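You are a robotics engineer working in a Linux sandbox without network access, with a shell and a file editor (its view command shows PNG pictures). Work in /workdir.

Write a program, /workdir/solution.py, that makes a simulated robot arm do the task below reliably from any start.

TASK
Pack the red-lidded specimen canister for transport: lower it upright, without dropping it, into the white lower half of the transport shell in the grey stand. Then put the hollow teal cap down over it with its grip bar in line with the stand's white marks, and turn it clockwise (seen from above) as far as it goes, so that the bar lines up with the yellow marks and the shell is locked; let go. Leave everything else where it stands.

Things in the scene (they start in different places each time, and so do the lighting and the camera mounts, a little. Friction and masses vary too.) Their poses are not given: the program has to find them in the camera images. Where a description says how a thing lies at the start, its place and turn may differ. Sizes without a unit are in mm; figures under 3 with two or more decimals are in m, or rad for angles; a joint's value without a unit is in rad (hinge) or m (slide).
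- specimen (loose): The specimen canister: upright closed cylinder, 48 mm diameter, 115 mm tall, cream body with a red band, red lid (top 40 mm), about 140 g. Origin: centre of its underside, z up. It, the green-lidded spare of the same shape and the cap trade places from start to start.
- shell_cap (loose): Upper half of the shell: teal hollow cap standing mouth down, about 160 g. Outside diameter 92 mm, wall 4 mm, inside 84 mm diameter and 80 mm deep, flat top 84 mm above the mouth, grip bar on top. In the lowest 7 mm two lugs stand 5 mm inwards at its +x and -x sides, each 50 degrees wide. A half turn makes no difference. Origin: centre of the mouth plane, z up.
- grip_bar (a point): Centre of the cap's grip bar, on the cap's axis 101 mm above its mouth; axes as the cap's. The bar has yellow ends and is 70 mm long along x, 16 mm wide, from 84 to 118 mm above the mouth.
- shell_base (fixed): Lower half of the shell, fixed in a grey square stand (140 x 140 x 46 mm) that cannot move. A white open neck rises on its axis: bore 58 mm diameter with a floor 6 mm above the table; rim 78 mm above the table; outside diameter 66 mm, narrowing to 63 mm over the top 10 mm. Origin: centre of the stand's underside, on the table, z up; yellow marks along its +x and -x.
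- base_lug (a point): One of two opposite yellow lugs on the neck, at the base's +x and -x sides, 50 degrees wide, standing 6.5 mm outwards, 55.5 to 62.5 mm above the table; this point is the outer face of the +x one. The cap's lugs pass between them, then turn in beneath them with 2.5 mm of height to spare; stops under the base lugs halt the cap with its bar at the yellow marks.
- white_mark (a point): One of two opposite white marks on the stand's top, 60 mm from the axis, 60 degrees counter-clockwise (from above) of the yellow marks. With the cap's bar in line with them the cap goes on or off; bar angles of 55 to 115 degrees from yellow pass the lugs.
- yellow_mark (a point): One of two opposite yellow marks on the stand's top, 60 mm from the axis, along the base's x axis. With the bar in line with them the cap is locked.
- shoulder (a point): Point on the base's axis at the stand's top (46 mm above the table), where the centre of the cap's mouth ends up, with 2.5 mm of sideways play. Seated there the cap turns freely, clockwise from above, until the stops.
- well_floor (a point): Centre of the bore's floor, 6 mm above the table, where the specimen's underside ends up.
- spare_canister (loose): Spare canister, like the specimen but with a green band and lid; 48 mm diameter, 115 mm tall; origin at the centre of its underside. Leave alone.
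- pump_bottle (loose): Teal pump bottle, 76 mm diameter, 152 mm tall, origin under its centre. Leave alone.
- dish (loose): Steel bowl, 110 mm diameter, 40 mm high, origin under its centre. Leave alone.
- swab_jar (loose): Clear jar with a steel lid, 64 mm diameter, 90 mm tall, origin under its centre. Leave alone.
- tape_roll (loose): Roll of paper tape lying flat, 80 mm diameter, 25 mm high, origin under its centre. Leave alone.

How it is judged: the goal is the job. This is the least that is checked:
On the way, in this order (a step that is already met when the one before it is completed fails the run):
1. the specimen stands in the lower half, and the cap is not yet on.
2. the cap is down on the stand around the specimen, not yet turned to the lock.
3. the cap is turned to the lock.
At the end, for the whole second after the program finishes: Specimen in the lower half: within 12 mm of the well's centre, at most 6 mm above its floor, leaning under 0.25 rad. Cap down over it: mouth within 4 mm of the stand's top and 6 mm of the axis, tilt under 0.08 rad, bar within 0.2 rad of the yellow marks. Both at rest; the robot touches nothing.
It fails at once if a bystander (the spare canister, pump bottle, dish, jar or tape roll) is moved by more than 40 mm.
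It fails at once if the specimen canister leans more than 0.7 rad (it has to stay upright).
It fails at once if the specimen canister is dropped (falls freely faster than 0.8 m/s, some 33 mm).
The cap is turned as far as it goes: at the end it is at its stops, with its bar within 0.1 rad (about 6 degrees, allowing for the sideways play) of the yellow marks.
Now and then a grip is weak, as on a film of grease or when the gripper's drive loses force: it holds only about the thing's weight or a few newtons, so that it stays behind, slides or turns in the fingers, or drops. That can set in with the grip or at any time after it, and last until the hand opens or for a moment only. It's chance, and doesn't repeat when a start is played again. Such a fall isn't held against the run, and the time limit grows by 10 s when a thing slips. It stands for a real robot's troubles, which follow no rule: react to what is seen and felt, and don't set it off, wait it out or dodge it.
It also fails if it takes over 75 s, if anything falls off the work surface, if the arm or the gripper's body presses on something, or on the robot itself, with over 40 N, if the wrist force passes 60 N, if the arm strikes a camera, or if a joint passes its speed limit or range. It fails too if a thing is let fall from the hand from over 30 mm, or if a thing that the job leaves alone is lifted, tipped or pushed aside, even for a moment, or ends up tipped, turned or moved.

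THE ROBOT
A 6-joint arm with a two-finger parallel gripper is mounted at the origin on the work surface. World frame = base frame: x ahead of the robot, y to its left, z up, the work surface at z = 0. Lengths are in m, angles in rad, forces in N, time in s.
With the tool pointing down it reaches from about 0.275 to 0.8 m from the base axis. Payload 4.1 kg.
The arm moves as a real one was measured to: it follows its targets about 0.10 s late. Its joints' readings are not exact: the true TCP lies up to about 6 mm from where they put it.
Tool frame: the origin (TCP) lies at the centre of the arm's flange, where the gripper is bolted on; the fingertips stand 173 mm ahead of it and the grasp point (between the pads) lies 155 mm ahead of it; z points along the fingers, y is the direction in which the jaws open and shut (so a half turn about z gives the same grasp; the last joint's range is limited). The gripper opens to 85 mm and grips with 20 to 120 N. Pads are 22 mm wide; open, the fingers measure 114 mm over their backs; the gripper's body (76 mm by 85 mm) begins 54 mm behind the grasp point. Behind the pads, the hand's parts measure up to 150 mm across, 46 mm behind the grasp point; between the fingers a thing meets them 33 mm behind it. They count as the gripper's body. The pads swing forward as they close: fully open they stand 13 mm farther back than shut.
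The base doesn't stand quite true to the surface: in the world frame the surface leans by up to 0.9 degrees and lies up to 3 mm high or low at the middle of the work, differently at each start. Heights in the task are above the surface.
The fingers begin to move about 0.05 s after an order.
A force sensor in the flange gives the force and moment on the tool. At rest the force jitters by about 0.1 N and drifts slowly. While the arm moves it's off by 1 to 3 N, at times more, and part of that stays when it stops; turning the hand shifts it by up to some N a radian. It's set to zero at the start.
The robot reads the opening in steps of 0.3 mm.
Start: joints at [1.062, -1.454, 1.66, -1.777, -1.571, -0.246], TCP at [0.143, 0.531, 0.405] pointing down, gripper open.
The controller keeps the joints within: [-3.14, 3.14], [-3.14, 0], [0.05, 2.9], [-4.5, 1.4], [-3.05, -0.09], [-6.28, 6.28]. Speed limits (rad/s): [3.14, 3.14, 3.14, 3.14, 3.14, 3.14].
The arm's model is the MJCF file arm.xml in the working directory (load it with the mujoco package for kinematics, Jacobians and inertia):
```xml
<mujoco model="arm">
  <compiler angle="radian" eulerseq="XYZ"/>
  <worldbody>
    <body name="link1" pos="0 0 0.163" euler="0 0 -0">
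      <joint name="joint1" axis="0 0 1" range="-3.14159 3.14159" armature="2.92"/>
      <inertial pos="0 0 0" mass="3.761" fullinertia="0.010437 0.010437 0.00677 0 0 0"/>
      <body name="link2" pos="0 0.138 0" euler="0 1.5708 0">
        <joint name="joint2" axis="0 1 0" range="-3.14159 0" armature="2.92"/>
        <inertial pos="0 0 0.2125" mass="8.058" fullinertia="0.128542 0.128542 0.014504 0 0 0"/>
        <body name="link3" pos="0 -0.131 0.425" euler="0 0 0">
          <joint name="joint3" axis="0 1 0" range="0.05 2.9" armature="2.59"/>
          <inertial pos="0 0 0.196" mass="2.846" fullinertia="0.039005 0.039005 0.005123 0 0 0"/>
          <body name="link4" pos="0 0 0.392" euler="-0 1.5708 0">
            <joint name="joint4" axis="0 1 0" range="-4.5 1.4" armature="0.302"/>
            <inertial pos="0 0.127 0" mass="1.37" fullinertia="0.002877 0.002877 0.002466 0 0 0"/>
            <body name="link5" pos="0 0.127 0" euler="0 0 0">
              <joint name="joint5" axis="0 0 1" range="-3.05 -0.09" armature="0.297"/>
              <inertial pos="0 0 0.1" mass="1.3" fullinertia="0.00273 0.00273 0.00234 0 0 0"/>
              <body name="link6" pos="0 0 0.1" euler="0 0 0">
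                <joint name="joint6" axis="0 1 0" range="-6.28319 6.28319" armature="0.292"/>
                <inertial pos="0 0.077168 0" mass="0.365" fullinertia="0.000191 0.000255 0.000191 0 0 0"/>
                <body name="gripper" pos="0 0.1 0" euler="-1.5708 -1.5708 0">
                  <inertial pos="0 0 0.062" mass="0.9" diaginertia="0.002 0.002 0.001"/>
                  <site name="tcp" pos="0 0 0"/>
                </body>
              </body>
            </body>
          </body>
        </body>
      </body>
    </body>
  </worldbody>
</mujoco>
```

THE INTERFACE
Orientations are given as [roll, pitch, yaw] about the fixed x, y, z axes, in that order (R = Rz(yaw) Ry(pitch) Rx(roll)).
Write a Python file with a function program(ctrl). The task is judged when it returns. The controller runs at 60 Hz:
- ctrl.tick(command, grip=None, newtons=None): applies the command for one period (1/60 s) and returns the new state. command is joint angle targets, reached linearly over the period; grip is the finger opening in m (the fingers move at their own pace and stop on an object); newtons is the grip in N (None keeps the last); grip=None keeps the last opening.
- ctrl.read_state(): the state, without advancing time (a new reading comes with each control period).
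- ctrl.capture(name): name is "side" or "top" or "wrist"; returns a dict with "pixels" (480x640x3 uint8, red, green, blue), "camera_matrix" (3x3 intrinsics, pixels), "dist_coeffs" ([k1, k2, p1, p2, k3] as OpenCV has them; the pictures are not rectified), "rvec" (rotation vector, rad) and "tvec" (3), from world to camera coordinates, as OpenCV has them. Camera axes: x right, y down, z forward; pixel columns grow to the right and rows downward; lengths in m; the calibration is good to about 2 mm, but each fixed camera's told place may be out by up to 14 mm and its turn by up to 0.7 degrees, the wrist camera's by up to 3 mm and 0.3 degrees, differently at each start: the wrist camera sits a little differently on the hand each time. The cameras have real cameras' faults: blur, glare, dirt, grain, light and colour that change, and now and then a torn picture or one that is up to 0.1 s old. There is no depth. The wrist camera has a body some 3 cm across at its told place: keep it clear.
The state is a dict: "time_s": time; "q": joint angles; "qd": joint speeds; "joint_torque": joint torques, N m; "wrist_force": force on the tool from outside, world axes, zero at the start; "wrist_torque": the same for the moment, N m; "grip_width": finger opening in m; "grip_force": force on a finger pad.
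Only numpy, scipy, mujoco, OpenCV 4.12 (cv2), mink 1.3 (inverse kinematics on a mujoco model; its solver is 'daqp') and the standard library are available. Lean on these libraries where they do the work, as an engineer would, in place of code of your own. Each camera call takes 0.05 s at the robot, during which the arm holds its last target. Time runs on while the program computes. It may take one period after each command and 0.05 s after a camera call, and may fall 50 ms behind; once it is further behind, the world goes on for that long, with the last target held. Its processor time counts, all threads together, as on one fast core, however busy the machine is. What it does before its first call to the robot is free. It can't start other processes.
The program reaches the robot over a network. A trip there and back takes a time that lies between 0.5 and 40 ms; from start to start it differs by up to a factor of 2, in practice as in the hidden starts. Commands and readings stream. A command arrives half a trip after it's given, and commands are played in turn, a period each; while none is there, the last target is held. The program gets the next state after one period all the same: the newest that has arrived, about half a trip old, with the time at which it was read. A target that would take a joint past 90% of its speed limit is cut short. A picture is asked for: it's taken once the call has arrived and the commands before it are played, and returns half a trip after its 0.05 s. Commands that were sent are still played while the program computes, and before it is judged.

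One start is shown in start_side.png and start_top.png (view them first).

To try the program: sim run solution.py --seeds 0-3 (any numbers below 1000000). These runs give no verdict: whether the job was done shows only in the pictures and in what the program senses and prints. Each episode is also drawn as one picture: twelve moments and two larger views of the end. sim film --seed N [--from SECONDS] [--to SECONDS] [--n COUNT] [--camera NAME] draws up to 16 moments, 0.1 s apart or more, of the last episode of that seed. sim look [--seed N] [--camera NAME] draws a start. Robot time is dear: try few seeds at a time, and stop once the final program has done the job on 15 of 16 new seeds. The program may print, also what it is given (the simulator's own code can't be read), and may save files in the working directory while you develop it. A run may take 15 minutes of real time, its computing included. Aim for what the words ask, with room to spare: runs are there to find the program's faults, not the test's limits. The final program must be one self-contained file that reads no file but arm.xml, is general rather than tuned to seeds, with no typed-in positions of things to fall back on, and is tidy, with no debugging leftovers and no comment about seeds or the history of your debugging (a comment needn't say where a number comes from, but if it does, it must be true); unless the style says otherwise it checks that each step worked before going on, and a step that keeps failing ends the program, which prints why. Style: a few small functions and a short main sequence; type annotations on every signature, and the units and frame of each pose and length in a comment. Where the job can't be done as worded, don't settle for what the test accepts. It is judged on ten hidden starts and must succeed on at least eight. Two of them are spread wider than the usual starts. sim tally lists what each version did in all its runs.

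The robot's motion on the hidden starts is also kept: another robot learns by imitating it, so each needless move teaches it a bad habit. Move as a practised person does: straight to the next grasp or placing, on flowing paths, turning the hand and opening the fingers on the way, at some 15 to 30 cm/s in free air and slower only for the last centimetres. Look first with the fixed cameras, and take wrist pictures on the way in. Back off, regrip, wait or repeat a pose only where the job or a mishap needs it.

View /workdir/start_side.png

View /workdir/start_top.png

```bash
cd /workdir; ls -la; sim --help; sim run --help; sim look --help; sim film --help; nproc; python -V
```

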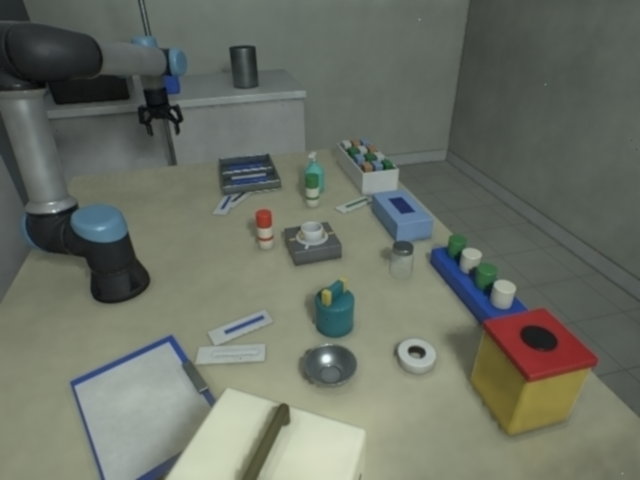

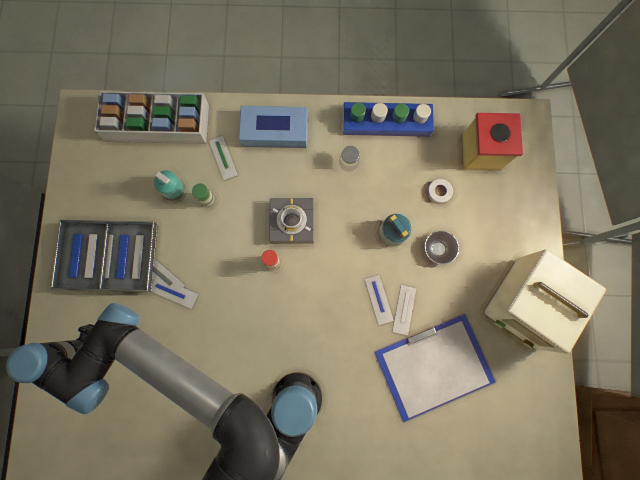

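```text
total 692
drwxr-xr-x  3 agent agent   4096 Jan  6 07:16 .
drwxr-xr-x 23 root  root    4096 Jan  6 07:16 ..
-rw-r--r--  1 agent agent   1903 Jan  1  1970 arm.xml
drwxr-xr-x  2 agent agent   4096 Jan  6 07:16 pics
-rw-r--r--  1 agent agent 292591 Jan  1  1970 start_side.png
-rw-r--r--  1 agent agent 395215 Jan  1  1970 start_top.png
usage: sim [-h] {run,look,film,tally} ...

positional arguments:
  {run,look,film,tally}

options:
  -h, --help            show this help message and exit
usage: sim run [-h] [--seeds SEEDS] [--film] program

positional arguments:
  program

options:
  -h, --help     show this help message and exit
  --seeds SEEDS
  --film
usage: sim look [-h] [--seed SEED] [--camera CAMERA]

options:
  -h, --help       show this help message and exit
  --seed SEED
  --camera CAMERA
usage: sim film [-h] [--seed SEED] [--from START] [--to STOP] [--n N]
                [--camera CAMERA]

options:
  -h, --help       show this help message and exit
  --seed SEED
  --from START
  --to STOP
  --n N
  --camera CAMERA
4
Python 3.13.15
```

```bash
cd /workdir; for s in 0 1 2 3 4 5; do sim look --seed $s --camera top; done; sim look --seed 0 --camera wrist; ls pics; sim tally
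```

```text
picture: /workdir/pics/look_1.png
picture: /workdir/pics/look_2.png
picture: /workdir/pics/look_3.png
picture: /workdir/pics/look_4.png
picture: /workdir/pics/look_5.png
picture: /workdir/pics/look_6.png
picture: /workdir/pics/look_7.png
look_1.png
look_2.png
look_3.png
look_4.png
look_5.png
look_6.png
look_7.png
no runs yet
```

```bash
cd /workdir; python -c "
import cv2,numpy as np
im=[cv2.imread(f'pics/look_{i}.png') for i in range(1,8)]
print([i.shape for i in im])
cv2.imwrite('m.png',np.vstack([np.hstack(im[0:3]),np.hstack(im[3:6])]))"
```

View /workdir/m.png

View /workdir/pics/look_7.png

```text
[(480, 640, 3), (480, 640, 3), (480, 640, 3), (480, 640, 3), (480, 640, 3), (480, 640, 3), (480, 640, 3)]
```

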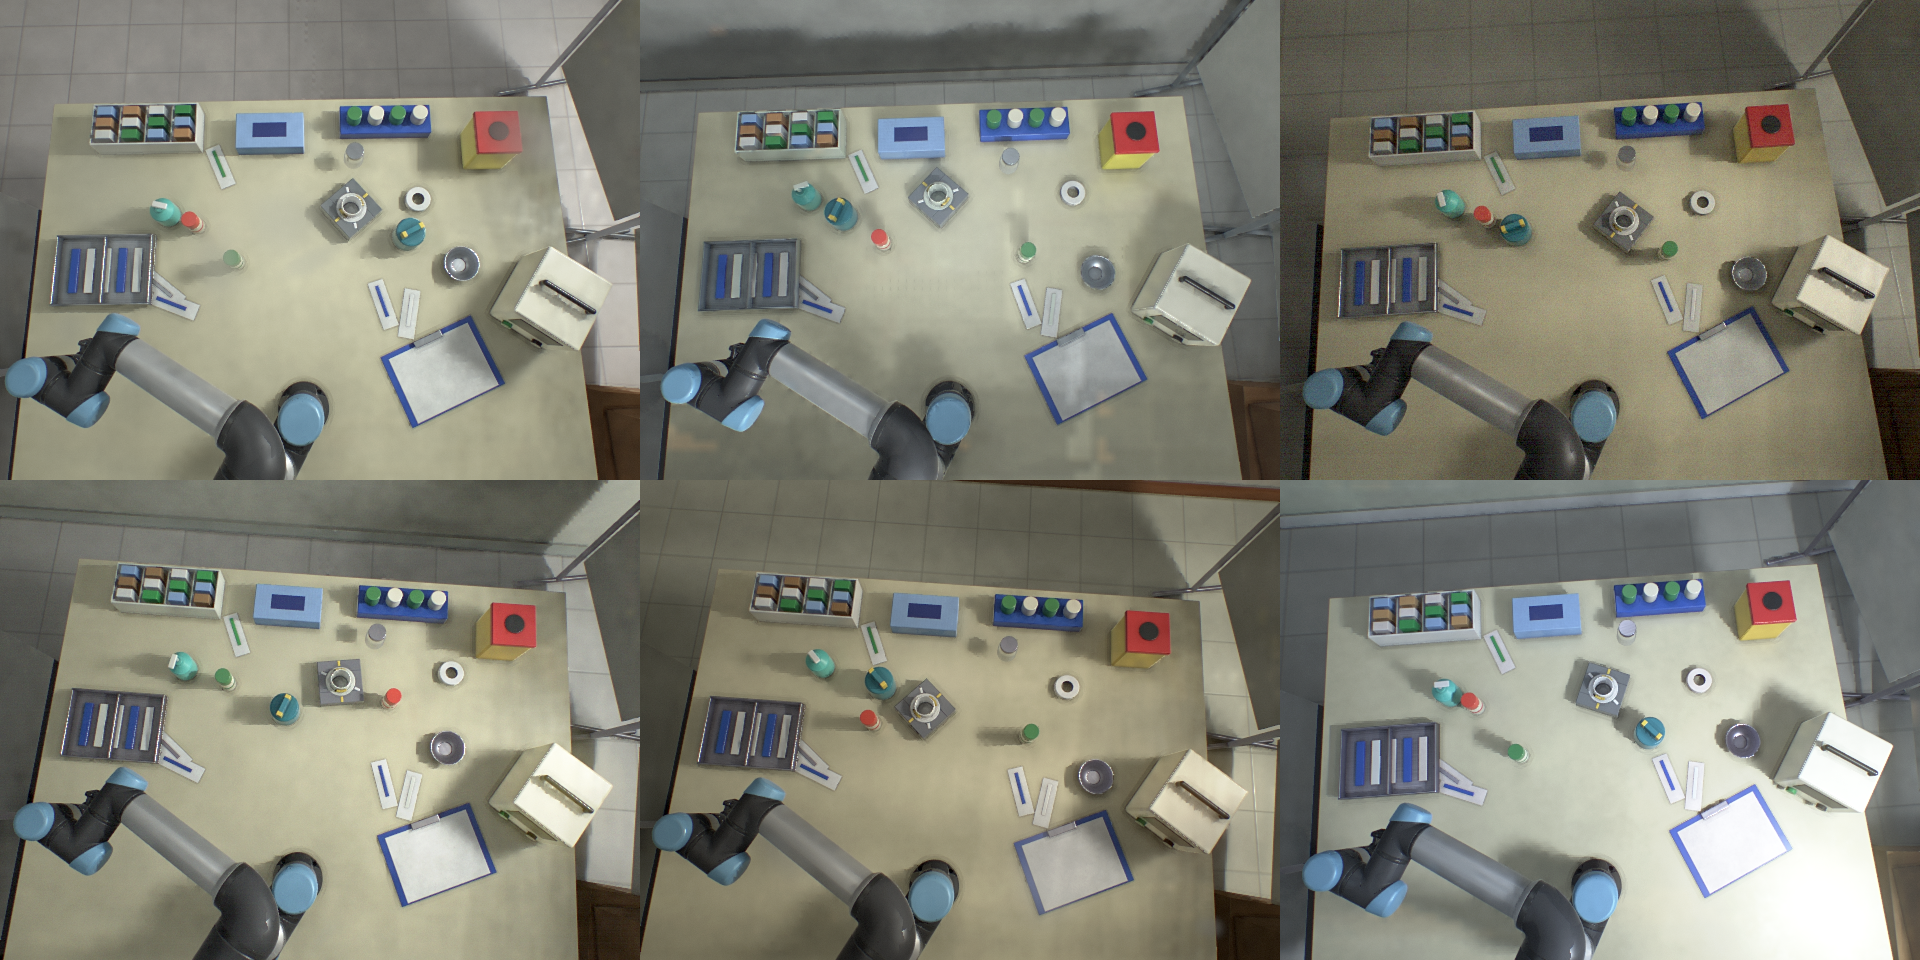

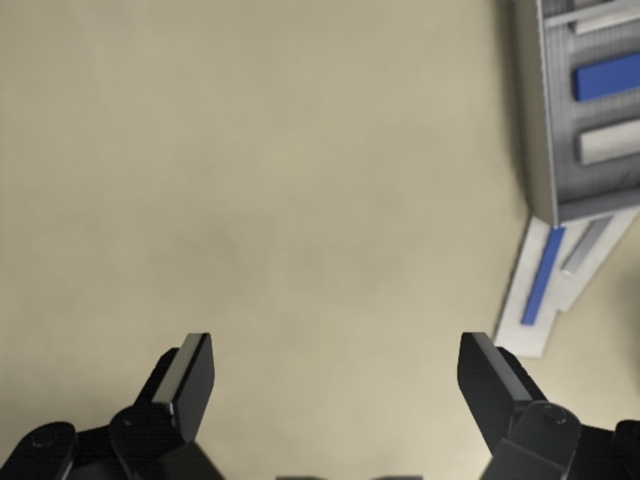

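```bash
cd /workdir; mkdir -p data; cat > snap.py <<'E'
import pickle, time, os, numpy as np
def program(ctrl):
    d={n:ctrl.capture(n) for n in ("top","side","wrist")}
    d['state']=ctrl.read_state()
    n=len([f for f in os.listdir('data') if f.startswith('snap')])
    pickle.dump(d,open(f'data/snap_{time.time_ns()}.pkl','wb'))
    np.set_printoptions(precision=4,suppress=True)
    print(d['state'])
    for k in ("top","side","wrist"):
        print(k,{a:np.array(b).tolist() for a,b in d[k].items() if a!='pixels'})
E
time sim run snap.py --seeds 0-1; ls data pics
```

```text
seed 0: ran (1.46 s)
  peaks (forces smoothed over 0.04 s; joint_speed as a share of its limit): {'wrist_N': 0.03, 'joint_speed': 0.0}
  printed:
    {'time_s': 0.1583, 'q': array([ 1.0619, -1.4535,  1.66  , -1.7773, -1.5708, -0.2461]), 'qd': array([ 0.001 , -0.0007,  0.0002,  0.0001, -0.0006,  0.0003]), 'joint_torque': array([  0.0139, -28.3548, -22.597 ,  -2.4972,   0.0098,  -0.0145]), 'wrist_force': array([-0.1498,  0.1236, -0.1571]), 'wrist_torque': array([ 0.0003,  0.0027, -0.0001]), 'grip_force': 0.0, 'grip_width': 0.08544600000000001}
    top {'camera_matrix': [[489.59, 0.0, 316.41], [0.0, 489.59, 217.19], [0.0, 0.0, 1.0]], 'dist_coeffs': [0.0, 0.0, 0.0, 0.0, 0.0], 'rvec': [2.070747866160375, -2.1275340881708162, 0.2272868877167087], 'tvec': [-0.03327147878588442, 0.5761319512792533, 1.4668897751695515]}
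    side {'camera_matrix': [[426.4266666666666, 0.0, 319.5], [0.0, 426.4266666666666, 239.5], [0.0, 0.0, 1.0]], 'dist_coeffs': [-0.05, 0.06, 0.0, 0.0, 0.0], 'rvec': [2.084829230556595, -0.2561700278794835, 0.14627921884061135], 'tvec': [-0.5597704073643367, 0.12057110382933015, 1.1467695143529442]}
    wrist {'camera_matrix': [[433.05, 0.0, 317.25], [0.0, 432.47, 240.47], [0.0, 0.0, 1.0]], 'dist_coeffs': [-0.05217, 0.05894, 0.00016, 0.00083, -0.01939], 'rvec': [-2.7857768097588242, 0.3691386492778053, 0.06148325130216063], 'tvec': [0.006735377699415178, 0.4777266363647175, 0.5610929902915671]}
seed 1: ran (1.47 s)
  peaks (forces smoothed over 0.04 s; joint_speed as a share of its limit): {'wrist_N': 0.01, 'joint_speed': 0.0}
  printed:
    {'time_s': 0.1667, 'q': array([ 1.0619, -1.4535,  1.66  , -1.7773, -1.5708, -0.2461]), 'qd': array([-0.0003,  0.0004, -0.0005,  0.0017, -0.0008, -0.0005]), 'joint_torque': array([ -0.4104, -27.7792, -22.7052,  -2.532 ,   0.001 ,  -0.0006]), 'wrist_force': array([-0.0206,  0.1738, -0.0535]), 'wrist_torque': array([-0.003 , -0.0008,  0.0047]), 'grip_force': 0.0, 'grip_width': 0.08544600000000001}
    top {'camera_matrix': [[489.59, 0.0, 316.41], [0.0, 489.59, 217.19], [0.0, 0.0, 1.0]], 'dist_coeffs': [0.0, 0.0, 0.0, 0.0, 0.0], 'rvec': [2.0639966008701007, -2.1388647894771022, 0.2194624797550385], 'tvec': [0.00060540617875985, 0.5622867433243568, 1.4876559974050632]}
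    side {'camera_matrix': [[426.4266666666666, 0.0, 319.5], [0.0, 426.4266666666666, 239.5], [0.0, 0.0, 1.0]], 'dist_coeffs': [-0.05, 0.06, 0.0, 0.0, 0.0], 'rvec': [2.106120377875127, -0.30400398052864236, 0.11633187313959734], 'tvec': [-0.5556329450544565, 0.14386623252139988, 1.1455425408235083]}
    wrist {'camera_matrix': [[433.05, 0.0, 317.25], [0.0, 432.47, 240.47], [0.0, 0.0, 1.0]], 'dist_coeffs': [-0.05217, 0.05894, 0.00016, 0.00083, -0.01939], 'rvec': [-2.7857768128270517, 0.3691382145952028, 0.06148334448509545], 'tvec': [0.006735835051879278, 0.47772571775824346, 0.5610966480998318]}
2 run
data:
snap_1799219880648449537.pkl
snap_1799219880721408095.pkl

pics:
look_1.png
look_2.png
look_3.png
look_4.png
look_5.png
look_6.png
look_7.png

real	0m5.609s
user	0m0.032s
sys	0m0.004s
```

```bash
cd /workdir; sed -i '/print/d;/for k in/d' snap.py; sim run snap.py --seeds 2-15 | grep -c ran; cat > a.py <<'E'
import pickle,glob,cv2,numpy as np,mujoco
np.set_printoptions(precision=4,suppress=True)
m=mujoco.MjModel.from_xml_path('arm.xml');D=mujoco.MjData(m)
for f in sorted(glob.glob('data/snap*')):
    d=pickle.load(open(f,'rb'))
    D.qpos[:]=d['state']['q'];mujoco.mj_kinematics(m,D)
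    R=D.site_xmat[0].reshape(3,3);p=D.site_xpos[0]
    o=[]
    for k in ('top','side','wrist'):
        Rc=cv2.Rodrigues(np.array(d[k]['rvec']))[0];c=-Rc.T@np.array(d[k]['tvec']).ravel();o.append(c)
    print(o[0],o[1],R.T@(c-p))
print(R,p);print(R.T@Rc.T)
E
python a.py
```

```text
14
[ 0.2349 -0.0568  1.5577] [ 0.3188 -1.0388  0.6799] [ 0.0852 -0.0065  0.031 ]
[ 0.2266 -0.0289  1.5739] [ 0.3271 -1.019   0.7045] [ 0.0852 -0.0065  0.031 ]
[ 0.2213 -0.0335  1.5826] [ 0.315  -1.0182  0.7126] [ 0.0852 -0.0065  0.031 ]
[ 0.2236 -0.0403  1.5757] [ 0.34   -1.0476  0.7233] [ 0.0852 -0.0065  0.031 ]
[ 0.2141 -0.0402  1.5759] [ 0.2878 -1.0045  0.6795] [ 0.0852 -0.0065  0.031 ]
[ 0.2216 -0.0411  1.559 ] [ 0.2972 -1.0327  0.6972] [ 0.0852 -0.0065  0.031 ]
[ 0.1909 -0.0628  1.5545] [ 0.2933 -1.0415  0.6982] [ 0.0852 -0.0065  0.031 ]
[ 0.2616 -0.0491  1.5734] [ 0.323  -1.0268  0.7075] [ 0.0852 -0.0065  0.031 ]
[ 0.2512 -0.0262  1.5737] [ 0.3348 -1.0349  0.7319] [ 0.0852 -0.0065  0.031 ]
[ 0.2426 -0.0206  1.5809] [ 0.3374 -1.0102  0.7123] [ 0.0852 -0.0065  0.031 ]
[ 0.2648 -0.0563  1.5862] [ 0.3425 -1.0115  0.728 ] [ 0.0852 -0.0065  0.031 ]
[ 0.2046 -0.0333  1.5789] [ 0.3239 -1.0323  0.7376] [ 0.0852 -0.0065  0.031 ]
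[ 0.2112 -0.014   1.5614] [ 0.2917 -1.0043  0.7299] [ 0.0852 -0.0065  0.031 ]
[ 0.2592 -0.0393  1.5858] [ 0.3114 -1.0295  0.7218] [ 0.0852 -0.0065  0.031 ]
[ 0.2303 -0.0174  1.569 ] [ 0.3039 -1.0319  0.7084] [ 0.0852 -0.0065  0.031 ]
[ 0.2188 -0.048   1.5776] [ 0.3109 -1.0252  0.703 ] [ 0.0852 -0.0065  0.031 ]
[[ 0.2598  0.9657  0.    ]
 [ 0.9657 -0.2598 -0.    ]
 [-0.      0.     -1.    ]] [0.1429 0.5311 0.4047]
[[-0.0006 -0.9449 -0.3275]
 [ 1.     -0.0007  0.0002]
 [-0.0005 -0.3275  0.9449]]
```

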